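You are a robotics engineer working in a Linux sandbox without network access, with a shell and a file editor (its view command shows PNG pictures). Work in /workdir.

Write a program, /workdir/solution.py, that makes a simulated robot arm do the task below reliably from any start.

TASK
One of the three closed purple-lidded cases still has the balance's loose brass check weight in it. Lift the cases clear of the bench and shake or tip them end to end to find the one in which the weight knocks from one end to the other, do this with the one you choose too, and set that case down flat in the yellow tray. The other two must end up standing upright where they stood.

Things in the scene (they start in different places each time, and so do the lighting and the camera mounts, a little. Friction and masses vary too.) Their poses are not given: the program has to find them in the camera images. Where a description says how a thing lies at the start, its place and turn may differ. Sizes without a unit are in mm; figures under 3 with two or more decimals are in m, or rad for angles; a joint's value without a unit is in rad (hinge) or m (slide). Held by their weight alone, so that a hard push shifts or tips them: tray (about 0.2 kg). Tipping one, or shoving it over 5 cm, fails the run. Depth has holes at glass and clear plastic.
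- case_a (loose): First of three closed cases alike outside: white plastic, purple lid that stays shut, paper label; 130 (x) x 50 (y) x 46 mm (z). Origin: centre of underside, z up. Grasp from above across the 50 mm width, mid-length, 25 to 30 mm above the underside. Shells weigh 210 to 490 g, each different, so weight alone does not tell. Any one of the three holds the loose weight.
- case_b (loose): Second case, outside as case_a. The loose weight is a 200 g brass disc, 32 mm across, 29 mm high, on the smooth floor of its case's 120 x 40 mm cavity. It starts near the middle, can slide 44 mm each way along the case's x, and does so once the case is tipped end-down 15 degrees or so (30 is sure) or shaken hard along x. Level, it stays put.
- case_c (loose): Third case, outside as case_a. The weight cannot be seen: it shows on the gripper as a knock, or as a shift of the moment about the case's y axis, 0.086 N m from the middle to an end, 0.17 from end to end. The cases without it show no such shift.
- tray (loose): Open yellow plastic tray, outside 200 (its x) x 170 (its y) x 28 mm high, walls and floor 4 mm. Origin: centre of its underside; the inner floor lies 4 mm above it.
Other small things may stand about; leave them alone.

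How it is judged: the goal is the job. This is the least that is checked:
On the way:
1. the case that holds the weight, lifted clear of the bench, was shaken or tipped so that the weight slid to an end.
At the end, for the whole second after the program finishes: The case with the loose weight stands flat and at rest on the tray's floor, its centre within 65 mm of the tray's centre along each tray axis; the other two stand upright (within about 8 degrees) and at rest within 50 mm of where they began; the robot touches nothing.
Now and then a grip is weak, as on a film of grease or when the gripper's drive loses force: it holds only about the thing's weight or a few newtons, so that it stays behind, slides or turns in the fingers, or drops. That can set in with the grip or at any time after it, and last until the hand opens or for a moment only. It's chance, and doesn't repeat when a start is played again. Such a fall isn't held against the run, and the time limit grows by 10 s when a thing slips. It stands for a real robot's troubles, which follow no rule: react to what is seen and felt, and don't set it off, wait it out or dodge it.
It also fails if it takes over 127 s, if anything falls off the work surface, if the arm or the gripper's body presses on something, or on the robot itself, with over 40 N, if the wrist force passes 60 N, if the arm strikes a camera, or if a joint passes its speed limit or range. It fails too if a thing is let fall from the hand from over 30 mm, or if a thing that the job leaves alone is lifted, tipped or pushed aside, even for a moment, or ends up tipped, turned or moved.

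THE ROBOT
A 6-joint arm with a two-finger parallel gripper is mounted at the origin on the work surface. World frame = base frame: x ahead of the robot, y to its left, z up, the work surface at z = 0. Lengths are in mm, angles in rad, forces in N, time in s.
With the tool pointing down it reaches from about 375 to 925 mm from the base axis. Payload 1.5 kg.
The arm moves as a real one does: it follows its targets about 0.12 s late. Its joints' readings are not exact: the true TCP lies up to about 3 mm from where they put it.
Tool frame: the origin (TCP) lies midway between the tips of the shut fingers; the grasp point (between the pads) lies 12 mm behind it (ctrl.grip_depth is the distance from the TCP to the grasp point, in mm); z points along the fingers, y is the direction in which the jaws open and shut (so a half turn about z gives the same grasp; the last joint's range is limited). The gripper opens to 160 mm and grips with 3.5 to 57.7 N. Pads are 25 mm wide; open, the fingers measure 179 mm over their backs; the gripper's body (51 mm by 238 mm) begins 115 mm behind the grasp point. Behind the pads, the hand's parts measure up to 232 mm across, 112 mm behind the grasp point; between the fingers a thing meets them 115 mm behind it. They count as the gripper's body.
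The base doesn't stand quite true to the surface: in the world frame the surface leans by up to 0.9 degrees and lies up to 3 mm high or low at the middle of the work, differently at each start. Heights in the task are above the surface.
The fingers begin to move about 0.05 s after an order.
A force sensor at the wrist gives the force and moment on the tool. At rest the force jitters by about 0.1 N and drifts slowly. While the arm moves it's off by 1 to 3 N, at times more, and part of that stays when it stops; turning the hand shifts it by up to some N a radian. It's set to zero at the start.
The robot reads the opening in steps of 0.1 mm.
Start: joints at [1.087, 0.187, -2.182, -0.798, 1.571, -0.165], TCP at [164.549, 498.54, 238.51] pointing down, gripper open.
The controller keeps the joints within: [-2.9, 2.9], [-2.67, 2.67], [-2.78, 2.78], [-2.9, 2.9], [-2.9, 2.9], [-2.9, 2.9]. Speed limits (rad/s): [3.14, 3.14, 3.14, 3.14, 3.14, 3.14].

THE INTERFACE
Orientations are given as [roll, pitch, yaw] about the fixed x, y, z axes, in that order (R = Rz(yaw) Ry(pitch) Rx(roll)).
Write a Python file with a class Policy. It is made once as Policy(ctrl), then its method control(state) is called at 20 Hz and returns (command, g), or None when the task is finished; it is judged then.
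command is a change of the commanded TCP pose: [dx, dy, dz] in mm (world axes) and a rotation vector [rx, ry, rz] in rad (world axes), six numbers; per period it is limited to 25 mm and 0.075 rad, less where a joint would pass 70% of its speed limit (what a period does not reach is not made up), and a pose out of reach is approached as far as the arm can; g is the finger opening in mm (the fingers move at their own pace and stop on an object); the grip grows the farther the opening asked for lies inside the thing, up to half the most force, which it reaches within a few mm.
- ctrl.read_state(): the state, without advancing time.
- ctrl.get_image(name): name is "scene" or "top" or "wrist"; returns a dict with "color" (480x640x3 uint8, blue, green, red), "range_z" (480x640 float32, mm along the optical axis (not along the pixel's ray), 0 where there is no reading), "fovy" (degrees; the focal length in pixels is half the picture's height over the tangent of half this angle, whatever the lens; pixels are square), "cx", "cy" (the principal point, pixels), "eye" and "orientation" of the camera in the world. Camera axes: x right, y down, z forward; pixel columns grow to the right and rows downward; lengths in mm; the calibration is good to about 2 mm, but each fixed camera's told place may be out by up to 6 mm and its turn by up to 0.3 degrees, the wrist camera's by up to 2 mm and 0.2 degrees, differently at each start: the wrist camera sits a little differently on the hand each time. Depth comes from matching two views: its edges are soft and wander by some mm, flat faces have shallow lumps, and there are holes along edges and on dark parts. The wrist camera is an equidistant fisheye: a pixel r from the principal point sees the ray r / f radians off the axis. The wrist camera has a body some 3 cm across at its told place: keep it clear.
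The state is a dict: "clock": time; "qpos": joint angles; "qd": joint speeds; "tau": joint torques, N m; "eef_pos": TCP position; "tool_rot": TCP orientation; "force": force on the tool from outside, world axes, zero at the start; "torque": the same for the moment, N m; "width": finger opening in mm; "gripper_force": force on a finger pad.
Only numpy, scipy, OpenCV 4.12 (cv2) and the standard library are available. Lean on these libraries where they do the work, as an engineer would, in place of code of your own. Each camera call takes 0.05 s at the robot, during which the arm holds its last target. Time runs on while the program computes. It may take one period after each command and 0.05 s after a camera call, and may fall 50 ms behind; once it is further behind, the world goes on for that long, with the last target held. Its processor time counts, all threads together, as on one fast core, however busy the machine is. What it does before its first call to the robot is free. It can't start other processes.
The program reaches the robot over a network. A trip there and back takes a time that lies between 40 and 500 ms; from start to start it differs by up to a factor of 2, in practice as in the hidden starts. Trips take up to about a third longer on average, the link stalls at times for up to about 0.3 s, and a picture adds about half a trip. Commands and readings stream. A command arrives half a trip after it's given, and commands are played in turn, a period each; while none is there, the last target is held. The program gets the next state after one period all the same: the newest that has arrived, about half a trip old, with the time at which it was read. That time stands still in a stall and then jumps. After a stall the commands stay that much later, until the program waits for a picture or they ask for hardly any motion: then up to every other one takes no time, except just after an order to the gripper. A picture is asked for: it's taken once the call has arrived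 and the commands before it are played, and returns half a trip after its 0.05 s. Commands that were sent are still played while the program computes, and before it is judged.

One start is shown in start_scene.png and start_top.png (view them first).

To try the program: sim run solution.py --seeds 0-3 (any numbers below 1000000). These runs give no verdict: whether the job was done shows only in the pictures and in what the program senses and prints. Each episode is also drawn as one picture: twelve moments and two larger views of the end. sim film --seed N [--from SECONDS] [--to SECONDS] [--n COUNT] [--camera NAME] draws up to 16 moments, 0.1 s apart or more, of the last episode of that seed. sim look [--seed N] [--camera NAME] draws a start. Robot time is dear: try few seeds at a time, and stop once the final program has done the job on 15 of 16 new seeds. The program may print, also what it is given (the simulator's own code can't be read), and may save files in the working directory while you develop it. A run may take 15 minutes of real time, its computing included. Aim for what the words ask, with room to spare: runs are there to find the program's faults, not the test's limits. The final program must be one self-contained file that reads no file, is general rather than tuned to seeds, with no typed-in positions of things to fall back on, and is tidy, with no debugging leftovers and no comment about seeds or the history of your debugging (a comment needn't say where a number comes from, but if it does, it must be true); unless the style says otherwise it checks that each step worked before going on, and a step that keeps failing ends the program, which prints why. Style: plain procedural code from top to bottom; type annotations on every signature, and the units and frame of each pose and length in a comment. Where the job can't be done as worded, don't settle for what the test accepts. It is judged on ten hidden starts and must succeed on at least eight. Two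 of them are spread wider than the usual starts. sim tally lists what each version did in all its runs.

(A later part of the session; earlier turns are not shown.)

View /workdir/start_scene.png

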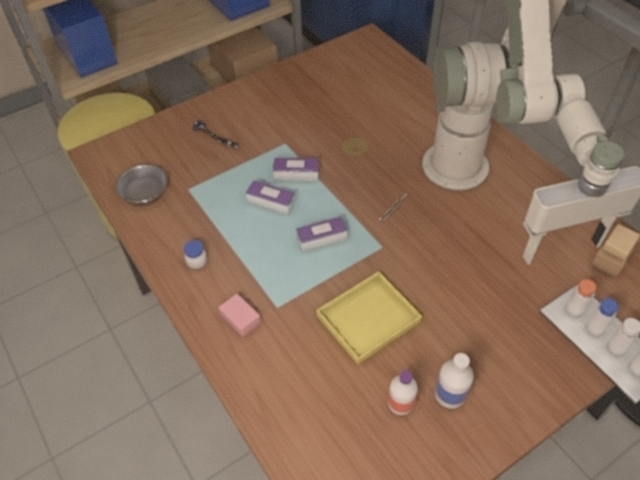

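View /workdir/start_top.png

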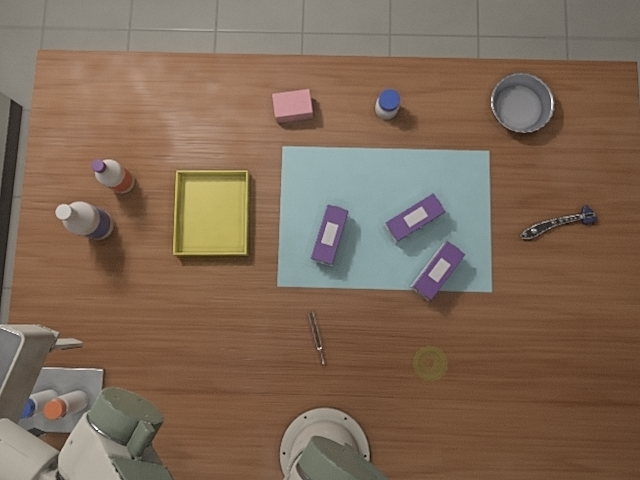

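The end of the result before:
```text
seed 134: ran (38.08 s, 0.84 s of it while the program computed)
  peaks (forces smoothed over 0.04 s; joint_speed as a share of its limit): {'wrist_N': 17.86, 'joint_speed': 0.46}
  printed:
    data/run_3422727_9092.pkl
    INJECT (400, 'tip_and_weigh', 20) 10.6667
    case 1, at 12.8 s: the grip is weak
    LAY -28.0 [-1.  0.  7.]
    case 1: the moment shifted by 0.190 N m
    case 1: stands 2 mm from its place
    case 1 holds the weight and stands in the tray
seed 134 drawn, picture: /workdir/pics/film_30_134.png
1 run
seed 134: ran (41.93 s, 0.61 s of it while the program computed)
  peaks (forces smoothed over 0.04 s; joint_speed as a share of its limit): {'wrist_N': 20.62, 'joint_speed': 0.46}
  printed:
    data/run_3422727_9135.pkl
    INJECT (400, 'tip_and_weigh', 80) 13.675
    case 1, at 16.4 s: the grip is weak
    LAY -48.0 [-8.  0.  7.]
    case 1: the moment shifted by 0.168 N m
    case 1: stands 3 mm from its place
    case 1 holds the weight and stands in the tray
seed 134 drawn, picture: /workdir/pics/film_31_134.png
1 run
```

```bash
cd /workdir; sed -n '/^def find_clutter/,/^def move/p' solution.py; wc -l solution.py
```

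```bash
cd /workdir; sim run solution.py --seeds 500-507
```

```text
def find_clutter(view: View, bench: Array, cases: list[Array], hand: Array) -> Array:
    """Points (Nx3, mm, world) on what stands on the bench, but for the cases and robot."""
    heights = local(bench, view.points)[..., 2]
    raised = ((heights > 12.0) & (heights < 300.0)).astype(np.uint8)
    points = view.points[cv2.morphologyEx(raised, cv2.MORPH_OPEN, np.ones((2, 2), np.uint8)) > 0]
    points = points[np.isfinite(points[:, 2])]
    keep = np.hypot(*points[:, :2].T) > 200.0
    keep &= np.hypot(*(points - hand[:3, 3])[:, :2].T) > BODY_HALF[1] + CLEARANCE
    for case in cases:
        around = local(case, points)
        # Soft depth edges spread a case's sides, more so low down.
        margin = np.where(around[:, 2:] < 5.0, 24.0, 14.0)  # mm
        keep &= np.any(np.abs(around[:, :2]) > CASE_HALF[:2] + margin, axis=1)
    return points[keep][::2]


def rim_points(tray: Array) -> Array:
    """Points (Nx3, mm, world) along the rim of the tray (world pose)."""
    along = list(product(np.linspace(-1, 1, 21), (-1, 1)))
    outline = np.vstack([along, np.fliplr(along)]) * (TRAY_HALF - TRAY_WALL / 2)
    return in_parent(tray, np.column_stack([outline, np.full(len(outline), TRAY_HEIGHT)]))


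def survey(robot: Robot) -> Scene:
    """The scene as the top camera sees it."""
    for _ in range(3):
        view = take_view(robot, "top")
        bench = find_bench(view)
        tray = find_tray(view, bench)
        cases = [levelled(bench, case) for case in find_cases(view)]
        if tray is not None and len(cases) == 3:
            cases.sort(key=lambda case: gap(case, tray)[0])
            clutter = find_clutter(view, bench, cases, robot.target)
            outside = np.any(np.abs(local(tray, clutter)[:, :2]) > TRAY_HALF + 10.0, axis=1)
            return Scene(bench, tray, cases, np.vstack([clutter[outside], rim_points(tray)]))
    raise Failed(f"the top camera shows {len(cases)} cases and {int(tray is not None)} trays")


def correct_scene(scene: Scene, offset: Array) -> None:
    """Move the whole scene by an offset (mm, world axes)."""
    scene.bench, scene.tray = shifted(scene.bench, offset), shifted(scene.tray, offset)
    scene.cases = [shifted(case, offset) for case in scene.cases]
    scene.clutter = scene.clutter + offset


def pitch_in_hand(held: Array) -> float:
    """Turn (rad) about the hand's y of a case (pose in the hand frame) from square."""
    return float(np.arctan2(-held[0, 2], -held[2, 2]))


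def held_case(robot: Robot, view: View) -> Optional[Array]:
    """Pose of the case between the pads (hand frame), or None if its label doesn't show."""
    for case in find_cases(view):
        seen = np.linalg.inv(hand_pose(robot)) @ case
        if abs(seen[1, 3]) < 10.0 and np.linalg.norm(seen[:3, 3]) < CASE_HALF[0]:
            # The pads leave it free only to slide in the hand's x-z plane and turn about y.
            free = pose((seen[0, 3], 0, seen[2, 3]), (0, pitch_in_hand(seen), 0))
            return free @ pose(rotvec=(np.pi, 0, 0))
    return None


def resting_on_support(view: View, case: Array) -> Array:
    """An upright case pose (world), moved up or down onto the surface seen round it."""
    points = local(case, view.points[::2, ::2].reshape(-1, 3)) + (0, 0, CASE_HALF[2])
    near = np.all(np.abs(points) < (CASE_HALF[0] + 15, CASE_HALF[1] + 35, 12.0), axis=1)
    if near.sum() < 50:
        raise Failed("the surface under the case doesn't show")
    return case @ pose((0, 0, np.median(points[near, 2])))


# ---------------------------------------------------------------- planning

def other_cases(scene: Scene) -> list[Array]:
    """Poses (world) of the cases that are not being handled."""
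    return scene.cases[:scene.in_work] + scene.cases[scene.in_work + 1:]


def obstacles(scene: Scene) -> Array:
    """Points (Nx3, mm, world) on the clutter, the tray's rim and the other cases."""
    lid = CASE_HALF * list(product(np.linspace(-1, 1, 14), np.linspace(-1, 1, 6), (1,)))
    return np.vstack([scene.clutter, *(in_parent(case, lid) for case in other_cases(scene))])


def passing_height(scene: Scene, start: Array, end: Array, radius: float, hanging: float) -> float:
    """Height of the grasp point (mm above the bench) that clears all between two poses.

    What hangs from the hand reaches `radius` (mm) out from and `hanging` (mm) below it.
    """
    points = obstacles(scene)
    way = path(start, end, np.linspace(0, 1, 25))[:, :2, 3]
    distances = np.linalg.norm(points[:, None, :2] - way, axis=2).min(axis=1)
    heights = local(scene.bench, points)[:, 2]
    under_load = heights[distances < radius + CLEARANCE].max(initial=0.0)
    under_body = heights[distances < BODY_HALF[1] + CLEARANCE].max(initial=0.0)
    return CLEARANCE + max(under_load + hanging, under_body + BODY_CENTRE[2] + BODY_HALF[2])


def nearest_turn(robot: Robot, hand: Array) -> Optional[Array]:
    """Of a hand pose (world) and its half turn, the reachable one nearer the present."""
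    options = [option for option in (hand, hand @ HALF_TURN) if reachable(option)]
    now = joints(robot.target)[5]
    return min(options, key=lambda option: abs(joints(option)[5] - now), default=None)


def above_place(robot: Robot, place: Array) -> Optional[Array]:
    """Hand pose (world) that holds a case lifted over a place (world), if in reach."""
    return nearest_turn(robot, shifted(place @ TOP_GRASP, (0, 0, TIP_HEIGHT)))


def body_clearance(scene: Scene, hand: Array, points: Array) -> float:
    """Distance (mm) from the body and camera of a hand to the bench and points (all world)."""
    body, camera = hand @ pose(BODY_CENTRE), hand @ pose(CAMERA_CENTRE)
    return min(height(scene, body) - np.abs(body[2, :3]) @ BODY_HALF,
               box_distance(local(body, points), BODY_HALF),
               box_distance(local(camera, points), np.zeros(3)) - CAMERA_RADIUS)


def finger_clearance(hand: Array, opening: float, points: Array) -> float:
    """Distance (mm) from the fingers at a hand pose and opening (mm) to points (world)."""
    folded = local(hand, points)
    folded[:, 1] = np.abs(folded[:, 1])
    return box_distance(folded - (0, opening / 2 + FINGER_HALF[1], FINGER_CENTRE_Z), FINGER_HALF)


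def width_between_pads(held: Array) -> float:
    """Size (mm) along the hand's y of a case at this pose (hand frame)."""
    return float(2 * np.abs(held[1, :3]) @ CASE_HALF)


def plan_grasp(robot: Robot, scene: Scene, case: Array) -> tuple[Array, float]:
    """Hand pose (world) and opening (mm) for a case (world pose).

    That is square across its middle if it can be; a case that has fallen over or against
    something is gripped at a slant, or by its ends.
    """
    points = obstacles(scene)
    for slant, spin, finger_gap in product(np.radians((0, 25, -25, 45, -45)), (0, np.pi / 2),
                                           (FINGER_GAP, FINGER_GAP / 2)):
        grasp = case @ pose(rotvec=(0, 0, spin)) @ pose(rotvec=(0, slant, 0)) @ TOP_GRASP
        opening = width_between_pads(np.linalg.inv(grasp) @ case) + 2 * finger_gap
        if (-grasp[2, 2] < np.cos(MOST_SLANT) or abs(grasp[2, 1]) * opening > 45.0
                or body_clearance(scene, grasp, points) < CLEARANCE / 2
                or finger_clearance(grasp, opening, points) < finger_gap / 3):
            continue
        hand = nearest_turn(robot, grasp)
        if hand is not None:
            return hand, opening
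    raise Failed(f"the case at {case[:3, 3].round()} can't be gripped")


def free_spot(scene: Scene, case: Array, hands: list[Array]) -> Array:
    """Upright case pose (world) nearest this one, over a free patch of the bench.

    The hand poses (case frame) must be in reach there and clear of everything.
    """
    points = obstacles(scene)
    offsets = np.arange(-210.0, 211.0, 30.0)  # mm, world x and y
    moves = np.array(list(product(offsets, offsets, np.radians(np.arange(-90, 91, 30)))))
    efforts = np.hypot(moves[:, 0], moves[:, 1]) + 70.0 * np.abs(moves[:, 2])
    for dx, dy, yaw in moves[np.argsort(efforts)]:
        spot = shifted(case, (dx, dy, 0)) @ pose(rotvec=(0, 0, yaw))
        if (reachable(*(spot @ hand for hand in hands))
                and box_distance(local(spot, points)[:, :2], CASE_HALF[:2]) > CLEARANCE
                and all(body_clearance(scene, spot @ hand, points) > CLEARANCE for hand in hands)):
            return spot
    raise Failed("there is no free spot in reach")


def plan_tray_place(robot: Robot, scene: Scene) -> Array:
    """Case pose (world) in the tray that keeps farthest from its walls and from clutter."""
    points, rim = obstacles(scene), rim_points(scene.tray)
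    offsets = (0, -10, 10, -20, 20)  # mm, tray x and y
    best, best_room = None, 0.0
    for yaw, x, y in product(np.radians(range(0, 180, 15)), offsets, offsets):
        place = scene.tray @ pose((x, y, TRAY_WALL + CASE_HALF[2]), (0, 0, yaw))
        hand = place @ TOP_GRASP
        room = min(box_distance(local(place, rim), CASE_HALF),
                   finger_clearance(hand, OPENING, rim),
                   body_clearance(scene, hand, points) - 5.0)
        if room > best_room + 0.5 and above_place(robot, place) is not None:
            best, best_room = place, room
    if best is None:
        raise Failed("no place in the tray is in reach and clear")
    return best


# ---------------------------------------------------------------- moving

def hand_pose(robot: Robot) -> Array:
    """The hand's measured pose (world)."""
    turn = Rotation.from_euler("xyz", robot.state["tool_rot"]).as_rotvec()
    return pose(robot.state["eef_pos"], turn) @ pose((0, 0, -robot.ctrl.grip_depth))


def step(robot: Robot, hand: Array) -> Steps[None]:
    """Command a hand pose (world) for one period, then check the grip if there is one."""
    to_tcp = np.array([0, 0, robot.ctrl.grip_depth, 1])  # mm, hand frame
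    shift = ((hand - robot.target) @ to_tcp)[:3]
    turn = (rotation(hand) * rotation(robot.target).inv()).as_rotvec()
    robot.target = hand
    yield np.concatenate([shift, turn]), robot.opening
    if robot.held_width and robot.state["width"] < robot.held_width - SQUEEZE / 2:
        robot.held_width = 0.0
        raise Slipped("the case is out of the fingers")


def wait(robot: Robot, duration: float) -> Steps[list[dict]]:
    """Hold still for a time (s) on the robot's clock; returns the states read."""
    states = []
    until = robot.state["clock"] + duration
    while robot.state["clock"] < until:
        yield from step(robot, robot.target)
        states.append(robot.state)
    return states


def settle(robot: Robot, tolerance: float) -> Steps[None]:
    """Wait until the arm reports rest within `tolerance` (mm) of its target."""
    until = robot.state["clock"] + 2.5
    while (gap(hand_pose(robot), robot.target)[0] > tolerance
           or gap(hand_pose(robot), robot.target)[1] > tolerance / WRIST_TO_GRASP
           or np.abs(robot.state["qd"]).max() > 0.02):
        if robot.state["clock"] > until:
            trouble = Slipped if robot.held_width else Failed
            raise trouble(f"the arm doesn't get to {robot.target[:3, 3].round()}")
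        yield from step(robot, robot.target)


def dwell(robot: Robot, duration: float) -> Steps[None]:
    """Queue a pause (s) behind the commands already sent."""
    for _ in range(round(duration / PERIOD)):
        yield from step(robot, robot.target)


def wrist_view(robot: Robot) -> Steps[View]:
    """A wrist picture, taken once the arm has caught up with its commands."""
    yield from dwell(robot, 0.25)
    view = take_view(robot, "wrist")
    yield from step(robot, robot.target)
    yield from settle(robot, 15.0)
    return view


def glide(robot: Robot, goal: Array, speed: float) -> Steps[None]:
    """Send a smooth move to a hand pose (world) at up to `speed` (mm/s)."""
    samples = path(robot.target, goal, np.linspace(0, 1, 11))
    length = np.linalg.norm(np.diff(samples[:, :3, 3], axis=0), axis=1).sum()  # mm
    sweep = 10 * np.abs(np.diff([joints(sample) for sample in samples], axis=0)).max()  # rad
    angle = gap(robot.target, goal)[1]
    if length < 0.1 and angle < 0.001:
        return
    duration = np.pi / 2 * max(length / speed, angle / TURN_SPEED, sweep / JOINT_SPEED)
    count = int(np.ceil(max(duration, np.sqrt(length / 250.0)) / PERIOD))
    shares = (1 - np.cos(np.linspace(0, np.pi, count + 1)[1:])) / 2
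    for hand in path(robot.target, goal, shares):
        yield from step(robot, hand)


def move(robot: Robot, goal: Array, speed: float) -> Steps[None]:
913 solution.py
```

```text
seed 500: ran (68.86 s, 0.62 s of it while the program computed)
  peaks (forces smoothed over 0.04 s; joint_speed as a share of its limit): {'wrist_N': 14.93, 'joint_speed': 0.47}
  printed:
    case 1: the moment shifted by 0.008 N m
    case 1: stands 1 mm from its place
    case 2: the moment shifted by 0.007 N m
    case 2: stands 2 mm from its place
    case 3: the moment shifted by 0.177 N m
    case 3: stands 2 mm from its place
    case 3 holds the weight and stands in the tray
seed 501: ran (49.74 s, 0.42 s of it while the program computed)
  peaks (forces smoothed over 0.04 s; joint_speed as a share of its limit): {'wrist_N': 9.63, 'joint_speed': 0.46}
  printed:
    case 1: the moment shifted by 0.016 N m
    case 1: stands 2 mm from its place
    case 2: the moment shifted by 0.191 N m
    case 2: stands 4 mm from its place
    case 2 holds the weight and stands in the tray
seed 502: ran (27.71 s, 0.51 s of it while the program computed)
  peaks (forces smoothed over 0.04 s; joint_speed as a share of its limit): {'wrist_N': 10.3, 'joint_speed': 0.42}
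  printed:
    case 1: the moment shifted by 0.184 N m
    case 1: stands 3 mm from its place
    case 1 holds the weight and stands in the tray
seed 503: ran (47.5 s, 0.41 s of it while the program computed)
  peaks (forces smoothed over 0.04 s; joint_speed as a share of its limit): {'wrist_N': 8.59, 'joint_speed': 0.46}
  printed:
    case 1: the moment shifted by 0.002 N m
    case 1: stands 1 mm from its place
    case 2: the moment shifted by 0.172 N m
    case 2: stands 1 mm from its place
    case 2 holds the weight and stands in the tray
seed 504: ran (26.47 s, 0.5 s of it while the program computed)
  peaks (forces smoothed over 0.04 s; joint_speed as a share of its limit): {'wrist_N': 17.22, 'joint_speed': 0.38}
  printed:
    case 1: the moment shifted by 0.173 N m
    case 1: stands 4 mm from its place
    case 1 holds the weight and stands in the tray
seed 505: ran (51.32 s, 0.51 s of it while the program computed)
  peaks (forces smoothed over 0.04 s; joint_speed as a share of its limit): {'wrist_N': 8.98, 'joint_speed': 0.45}
  printed:
    case 1: the moment shifted by 0.001 N m
    case 1: stands 2 mm from its place
    case 2: the moment shifted by 0.188 N m
    case 2: stands 3 mm from its place
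    case 2 holds the weight and stands in the tray
seed 506: ran (52.1 s, 0.85 s of it while the program computed)
  peaks (forces smoothed over 0.04 s; joint_speed as a share of its limit): {'wrist_N': 12.96, 'joint_speed': 0.47}
  printed:
    case 1: the moment shifted by 0.001 N m
    case 1: stands 3 mm from its place
    case 2: the moment shifted by 0.197 N m
    case 2: stands 4 mm from its place
    case 2 holds the weight and stands in the tray
seed 507: ran (23.87 s, 0.48 s of it while the program computed)
  peaks (forces smoothed over 0.04 s; joint_speed as a share of its limit): {'wrist_N': 9.05, 'joint_speed': 0.44}
  printed:
    case 1: the moment shifted by 0.186 N m
    case 1: stands 2 mm from its place
    case 1 holds the weight and stands in the tray
seed 500 drawn, picture: /workdir/pics/film_39_500.png
seed 501 drawn, picture: /workdir/pics/film_39_501.png
seed 502 drawn, picture: /workdir/pics/film_39_502.png
seed 503 drawn, picture: /workdir/pics/film_39_503.png
seed 504 drawn, picture: /workdir/pics/film_39_504.png
seed 505 drawn, picture: /workdir/pics/film_39_505.png
seed 506 drawn, picture: /workdir/pics/film_39_506.png
seed 507 drawn, picture: /workdir/pics/film_39_507.png
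8 run
```

```bash
cd /workdir; sim run solution.py --seeds 508-515 | grep -v drawn; python3 -c "
import cv2,numpy as np,glob
for n,a in (('m.png',500),('m2.png',508)):
    im=[cv2.imread(glob.glob(f'pics/film_*_{s}.png')[0])[675:] for s in range(a,a+8)]
    cv2.imwrite(n,cv2.resize(np.vstack([np.hstack(im[i:i+2]) for i in (0,2,4,6)]),None,fx=.75,fy=.75))"; sim tally | tail -8
```

View /workdir/m.png

View /workdir/m2.png

```text
seed 508: ran (47.89 s, 1.13 s of it while the program computed)
  peaks (forces smoothed over 0.04 s; joint_speed as a share of its limit): {'wrist_N': 12.37, 'joint_speed': 0.45}
  printed:
    case 1: the moment shifted by -0.007 N m
    case 1: stands 2 mm from its place
    case 2: the moment shifted by 0.168 N m
    case 2: stands 3 mm from its place
    case 2 holds the weight and stands in the tray
seed 509: ran (69.06 s, 0.74 s of it while the program computed)
  peaks (forces smoothed over 0.04 s; joint_speed as a share of its limit): {'wrist_N': 12.81, 'joint_speed': 0.47}
  printed:
    case 1: the moment shifted by -0.001 N m
    case 1: stands 3 mm from its place
    case 2: the moment shifted by -0.001 N m
    case 2: stands 2 mm from its place
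    case 3: the moment shifted by 0.162 N m
    case 3: stands 4 mm from its place
    case 3 holds the weight and stands in the tray
seed 510: ran (47.08 s, 1.06 s of it while the program computed)
  peaks (forces smoothed over 0.04 s; joint_speed as a share of its limit): {'wrist_N': 12.49, 'joint_speed': 0.45}
  printed:
    case 1: the moment shifted by 0.010 N m
    case 1: stands 2 mm from its place
    case 2: the moment shifted by 0.169 N m
    case 2: stands 5 mm from its place
    case 2 holds the weight and stands in the tray
seed 511: ran (57.5 s, 1.31 s of it while the program computed)
  peaks (forces smoothed over 0.04 s; joint_speed as a share of its limit): {'wrist_N': 11.34, 'joint_speed': 0.47}
  printed:
    case 1: the moment shifted by -0.004 N m
    case 1: stands 2 mm from its place
    case 2: the moment shifted by 0.171 N m
    the case should be resting, but no contact is felt
    case 2: stands 2 mm from its place
    case 2 holds the weight and stands in the tray
seed 512: ran (69.06 s, 0.49 s of it while the program computed)
  peaks (forces smoothed over 0.04 s; joint_speed as a share of its limit): {'wrist_N': 14.92, 'joint_speed': 0.47}
  printed:
    case 1: the moment shifted by 0.014 N m
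    case 1: stands 1 mm from its place
    case 2: the moment shifted by -0.001 N m
    case 2: stands 1 mm from its place
    case 3: the moment shifted by 0.192 N m
    case 3: stands 2 mm from its place
    case 3 holds the weight and stands in the tray
seed 513: ran (49.48 s, 0.56 s of it while the program computed)
  peaks (forces smoothed over 0.04 s; joint_speed as a share of its limit): {'wrist_N': 9.04, 'joint_speed': 0.46}
  printed:
    case 1: the moment shifted by -0.005 N m
    case 1: stands 3 mm from its place
    case 2: the moment shifted by 0.147 N m
    case 2: stands 4 mm from its place
    case 2 holds the weight and stands in the tray
seed 514: ran (46.97 s, 0.23 s of it while the program computed)
  peaks (forces smoothed over 0.04 s; joint_speed as a share of its limit): {'wrist_N': 14.18, 'joint_speed': 0.46}
  printed:
    case 1: the moment shifted by 0.028 N m
    case 1: stands 1 mm from its place
    case 2: the moment shifted by 0.188 N m
    case 2: stands 2 mm from its place
    case 2 holds the weight and stands in the tray
seed 515: ran (74.46 s, 0.33 s of it while the program computed)
  peaks (forces smoothed over 0.04 s; joint_speed as a share of its limit): {'wrist_N': 13.04, 'joint_speed': 0.46}
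  printed:
    case 1: the moment shifted by 0.005 N m
    case 1: stands 1 mm from its place
    case 2: the moment shifted by 0.000 N m
    case 2: stands 3 mm from its place
    case 3: the moment shifted by 0.177 N m
    case 3: stands 2 mm from its place
    case 3 holds the weight and stands in the tray
8 run
version 13, f2.py: 1 runs, on seeds 3; peak wrist force 13 N, highest fall 5 mm, largest shift of a thing to be left alone 0 mm
version 14, f3.py: 1 runs, on seeds 3; peak wrist force 11 N, highest fall 8 mm, largest shift of a thing to be left alone 0 mm
version 15, dev.py: 6 runs, on seeds 108,115,117,129,134-135; peak wrist force 17 N, highest fall 5 mm, largest shift of a thing to be left alone 0 mm
version 16, f1.py: 1 runs, on seeds 134; peak wrist force 8 N, highest fall 10 mm, largest shift of a thing to be left alone 0 mm
version 17, f2.py: 1 runs, on seeds 134; peak wrist force 20 N, highest fall 3 mm, largest shift of a thing to be left alone 0 mm
version 18, f1.py: 1 runs, on seeds 134; peak wrist force 18 N, highest fall 4 mm, largest shift of a thing to be left alone 0 mm
version 19, f2.py: 1 runs, on seeds 134; peak wrist force 21 N, highest fall 4 mm, largest shift of a thing to be left alone 0 mm
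version 20, solution.py as it stands: 16 runs, on seeds 500-515; peak wrist force 17 N, highest fall 5 mm, largest shift of a thing to be left alone 0 mm
```

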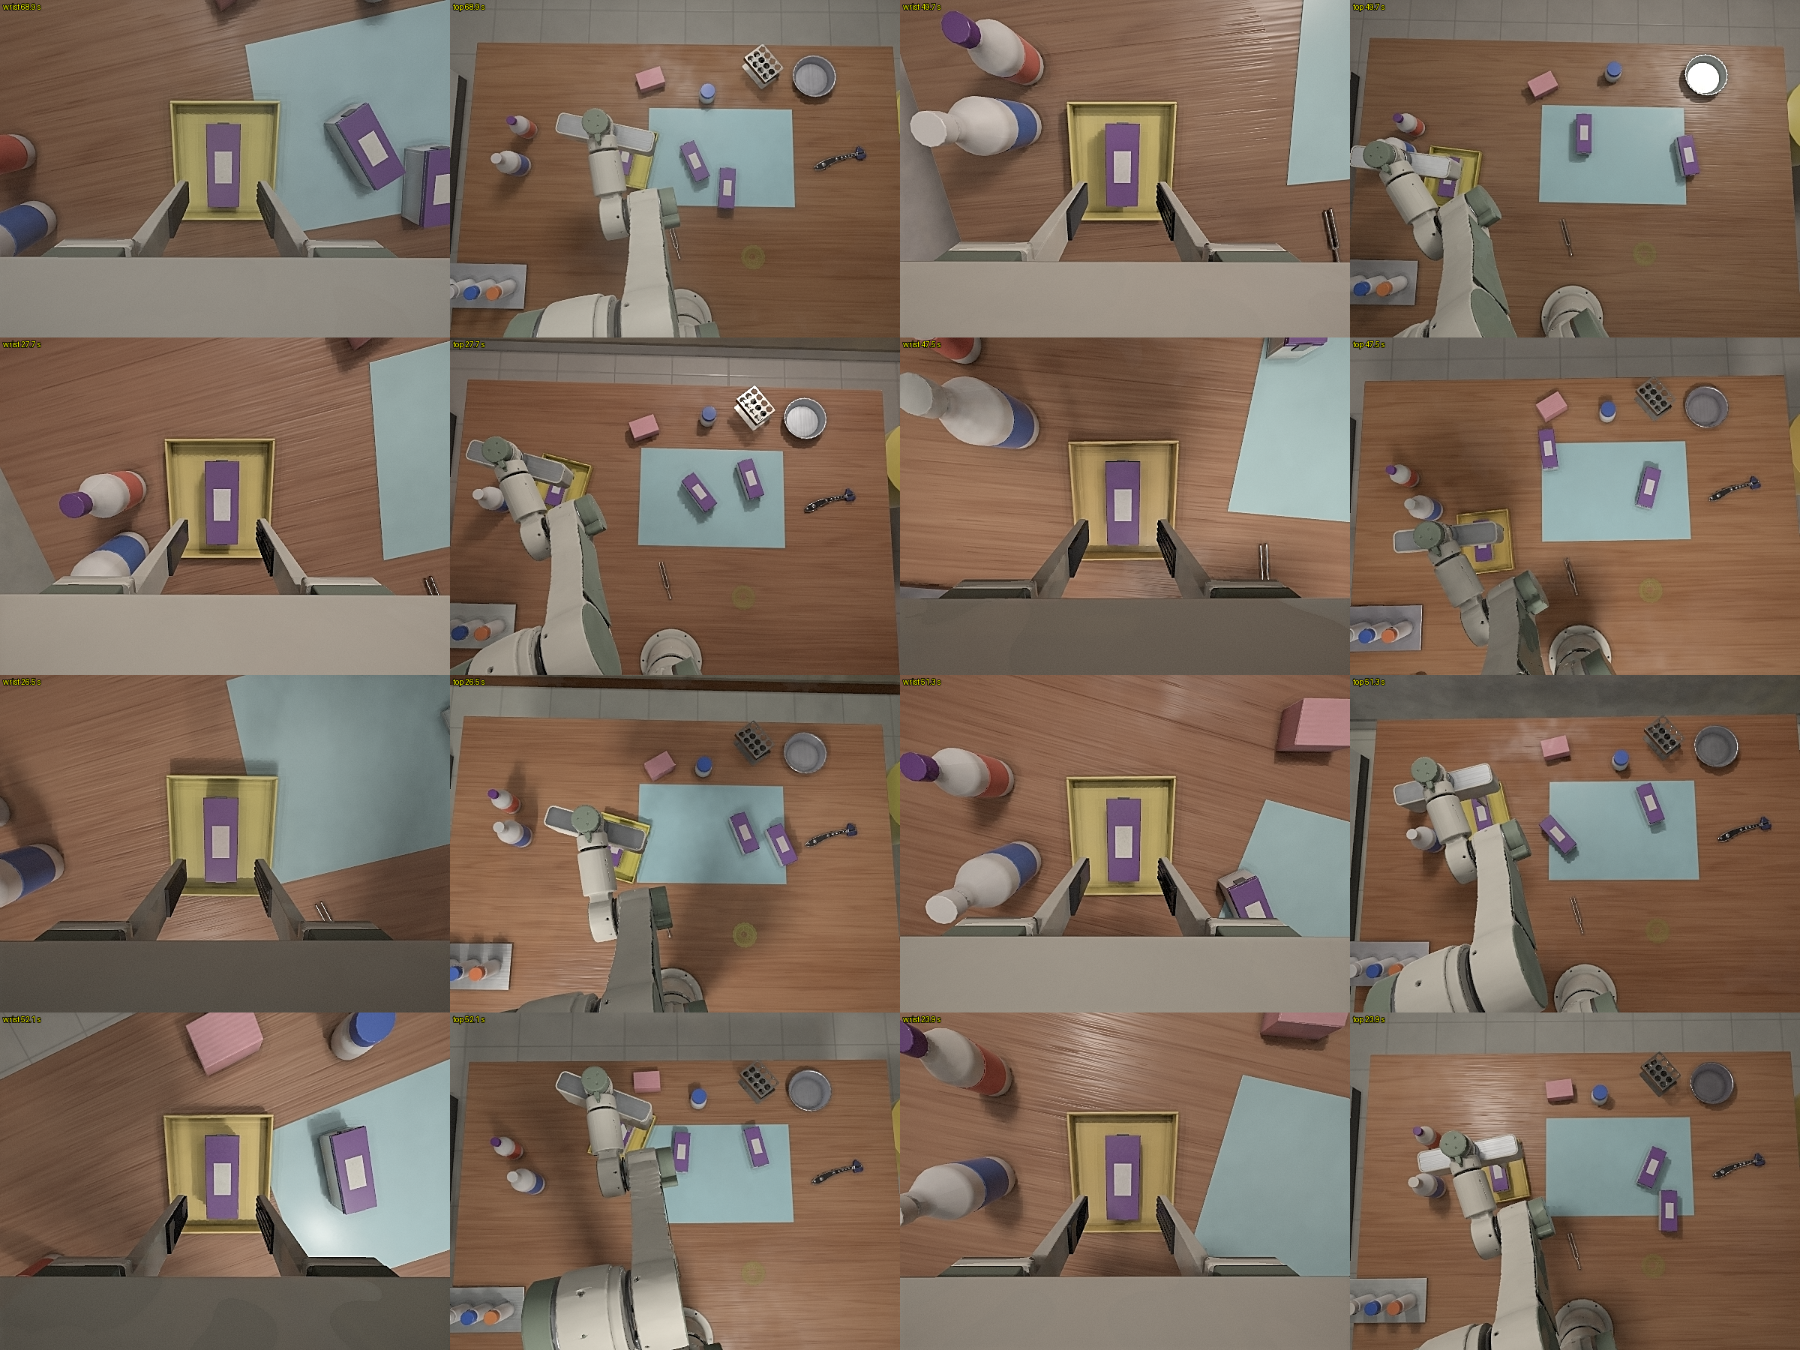

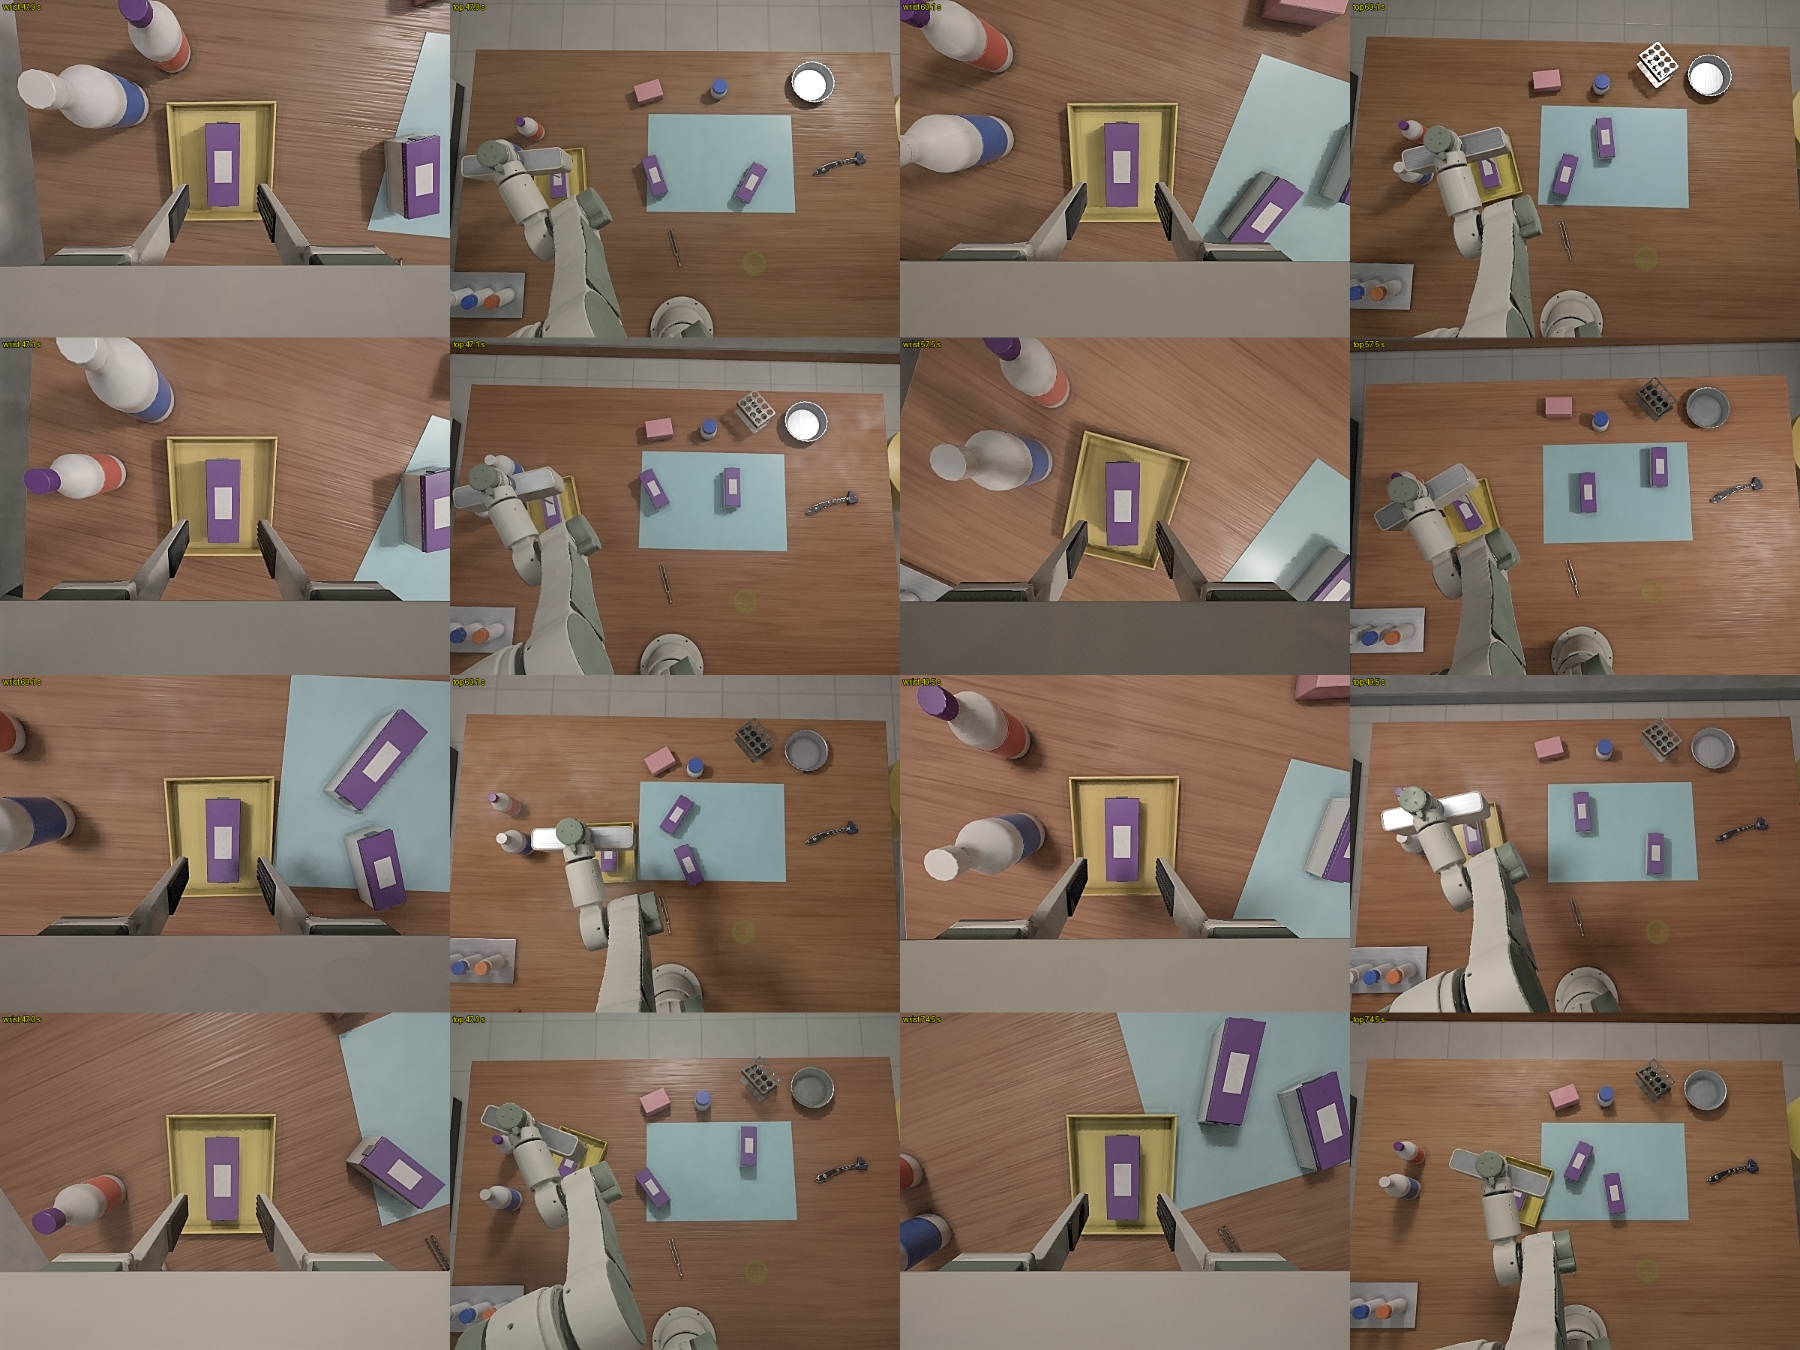

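```bash
cd /workdir; sim film --seed 511 --from 43 --to 57 --n 12 --camera wrist; sim tally; grep -n -i "seed\|debug\|open(" solution.py
```

View /workdir/pics/part_3_511.png

```text
picture: /workdir/pics/part_3_511.png
versions 1-8: 15 runs
version 9, f1.py: 1 runs, on seeds 3; peak wrist force 8 N, highest fall 4 mm, largest shift of a thing to be left alone 0 mm
version 10, f2.py: 1 runs, on seeds 3; peak wrist force 7 N, highest fall 23 mm, largest shift of a thing to be left alone 0 mm
version 11, f3.py: 1 runs, on seeds 3; peak wrist force 7 N, highest fall 26 mm, largest shift of a thing to be left alone 0 mm
version 12, f1.py: 1 runs, on seeds 3; peak wrist force 12 N, highest fall 4 mm, largest shift of a thing to be left alone 0 mm
version 13, f2.py: 1 runs, on seeds 3; peak wrist force 13 N, highest fall 5 mm, largest shift of a thing to be left alone 0 mm
version 14, f3.py: 1 runs, on seeds 3; peak wrist force 11 N, highest fall 8 mm, largest shift of a thing to be left alone 0 mm
version 15, dev.py: 6 runs, on seeds 108,115,117,129,134-135; peak wrist force 17 N, highest fall 5 mm, largest shift of a thing to be left alone 0 mm
version 16, f1.py: 1 runs, on seeds 134; peak wrist force 8 N, highest fall 10 mm, largest shift of a thing to be left alone 0 mm
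version 17, f2.py: 1 runs, on seeds 134; peak wrist force 20 N, highest fall 3 mm, largest shift of a thing to be left alone 0 mm
version 18, f1.py: 1 runs, on seeds 134; peak wrist force 18 N, highest fall 4 mm, largest shift of a thing to be left alone 0 mm
version 19, f2.py: 1 runs, on seeds 134; peak wrist force 21 N, highest fall 4 mm, largest shift of a thing to be left alone 0 mm
version 20, solution.py as it stands: 16 runs, on seeds 500-515; peak wrist force 17 N, highest fall 5 mm, largest shift of a thing to be left alone 0 mm
```

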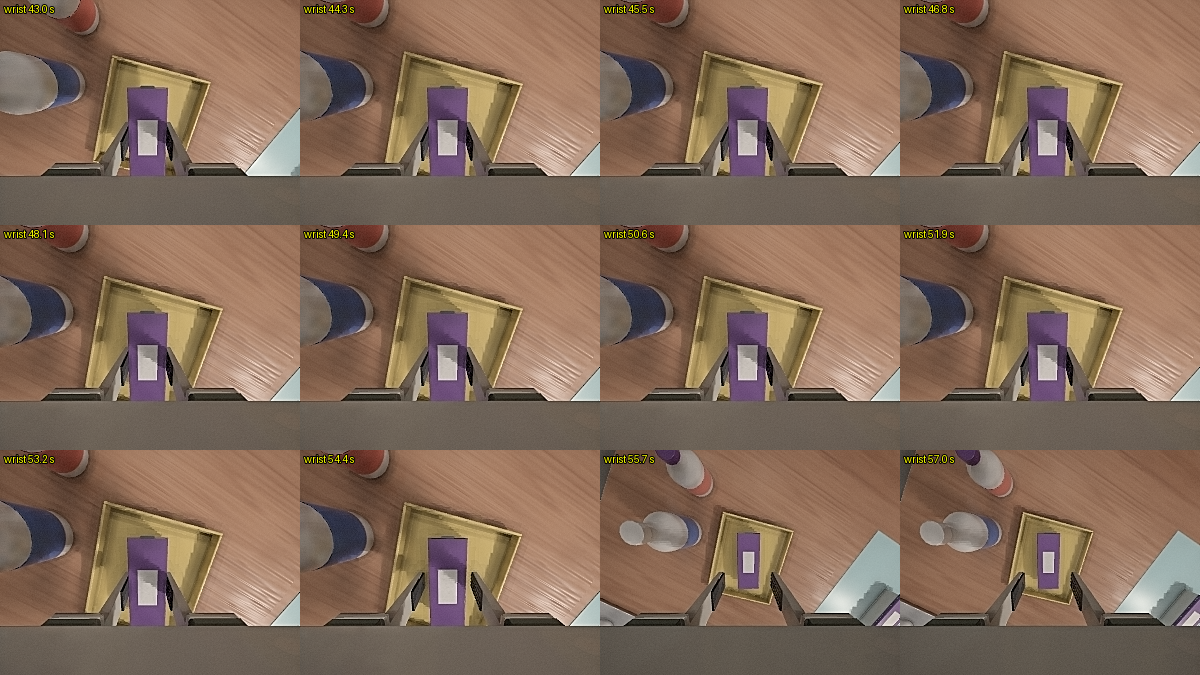

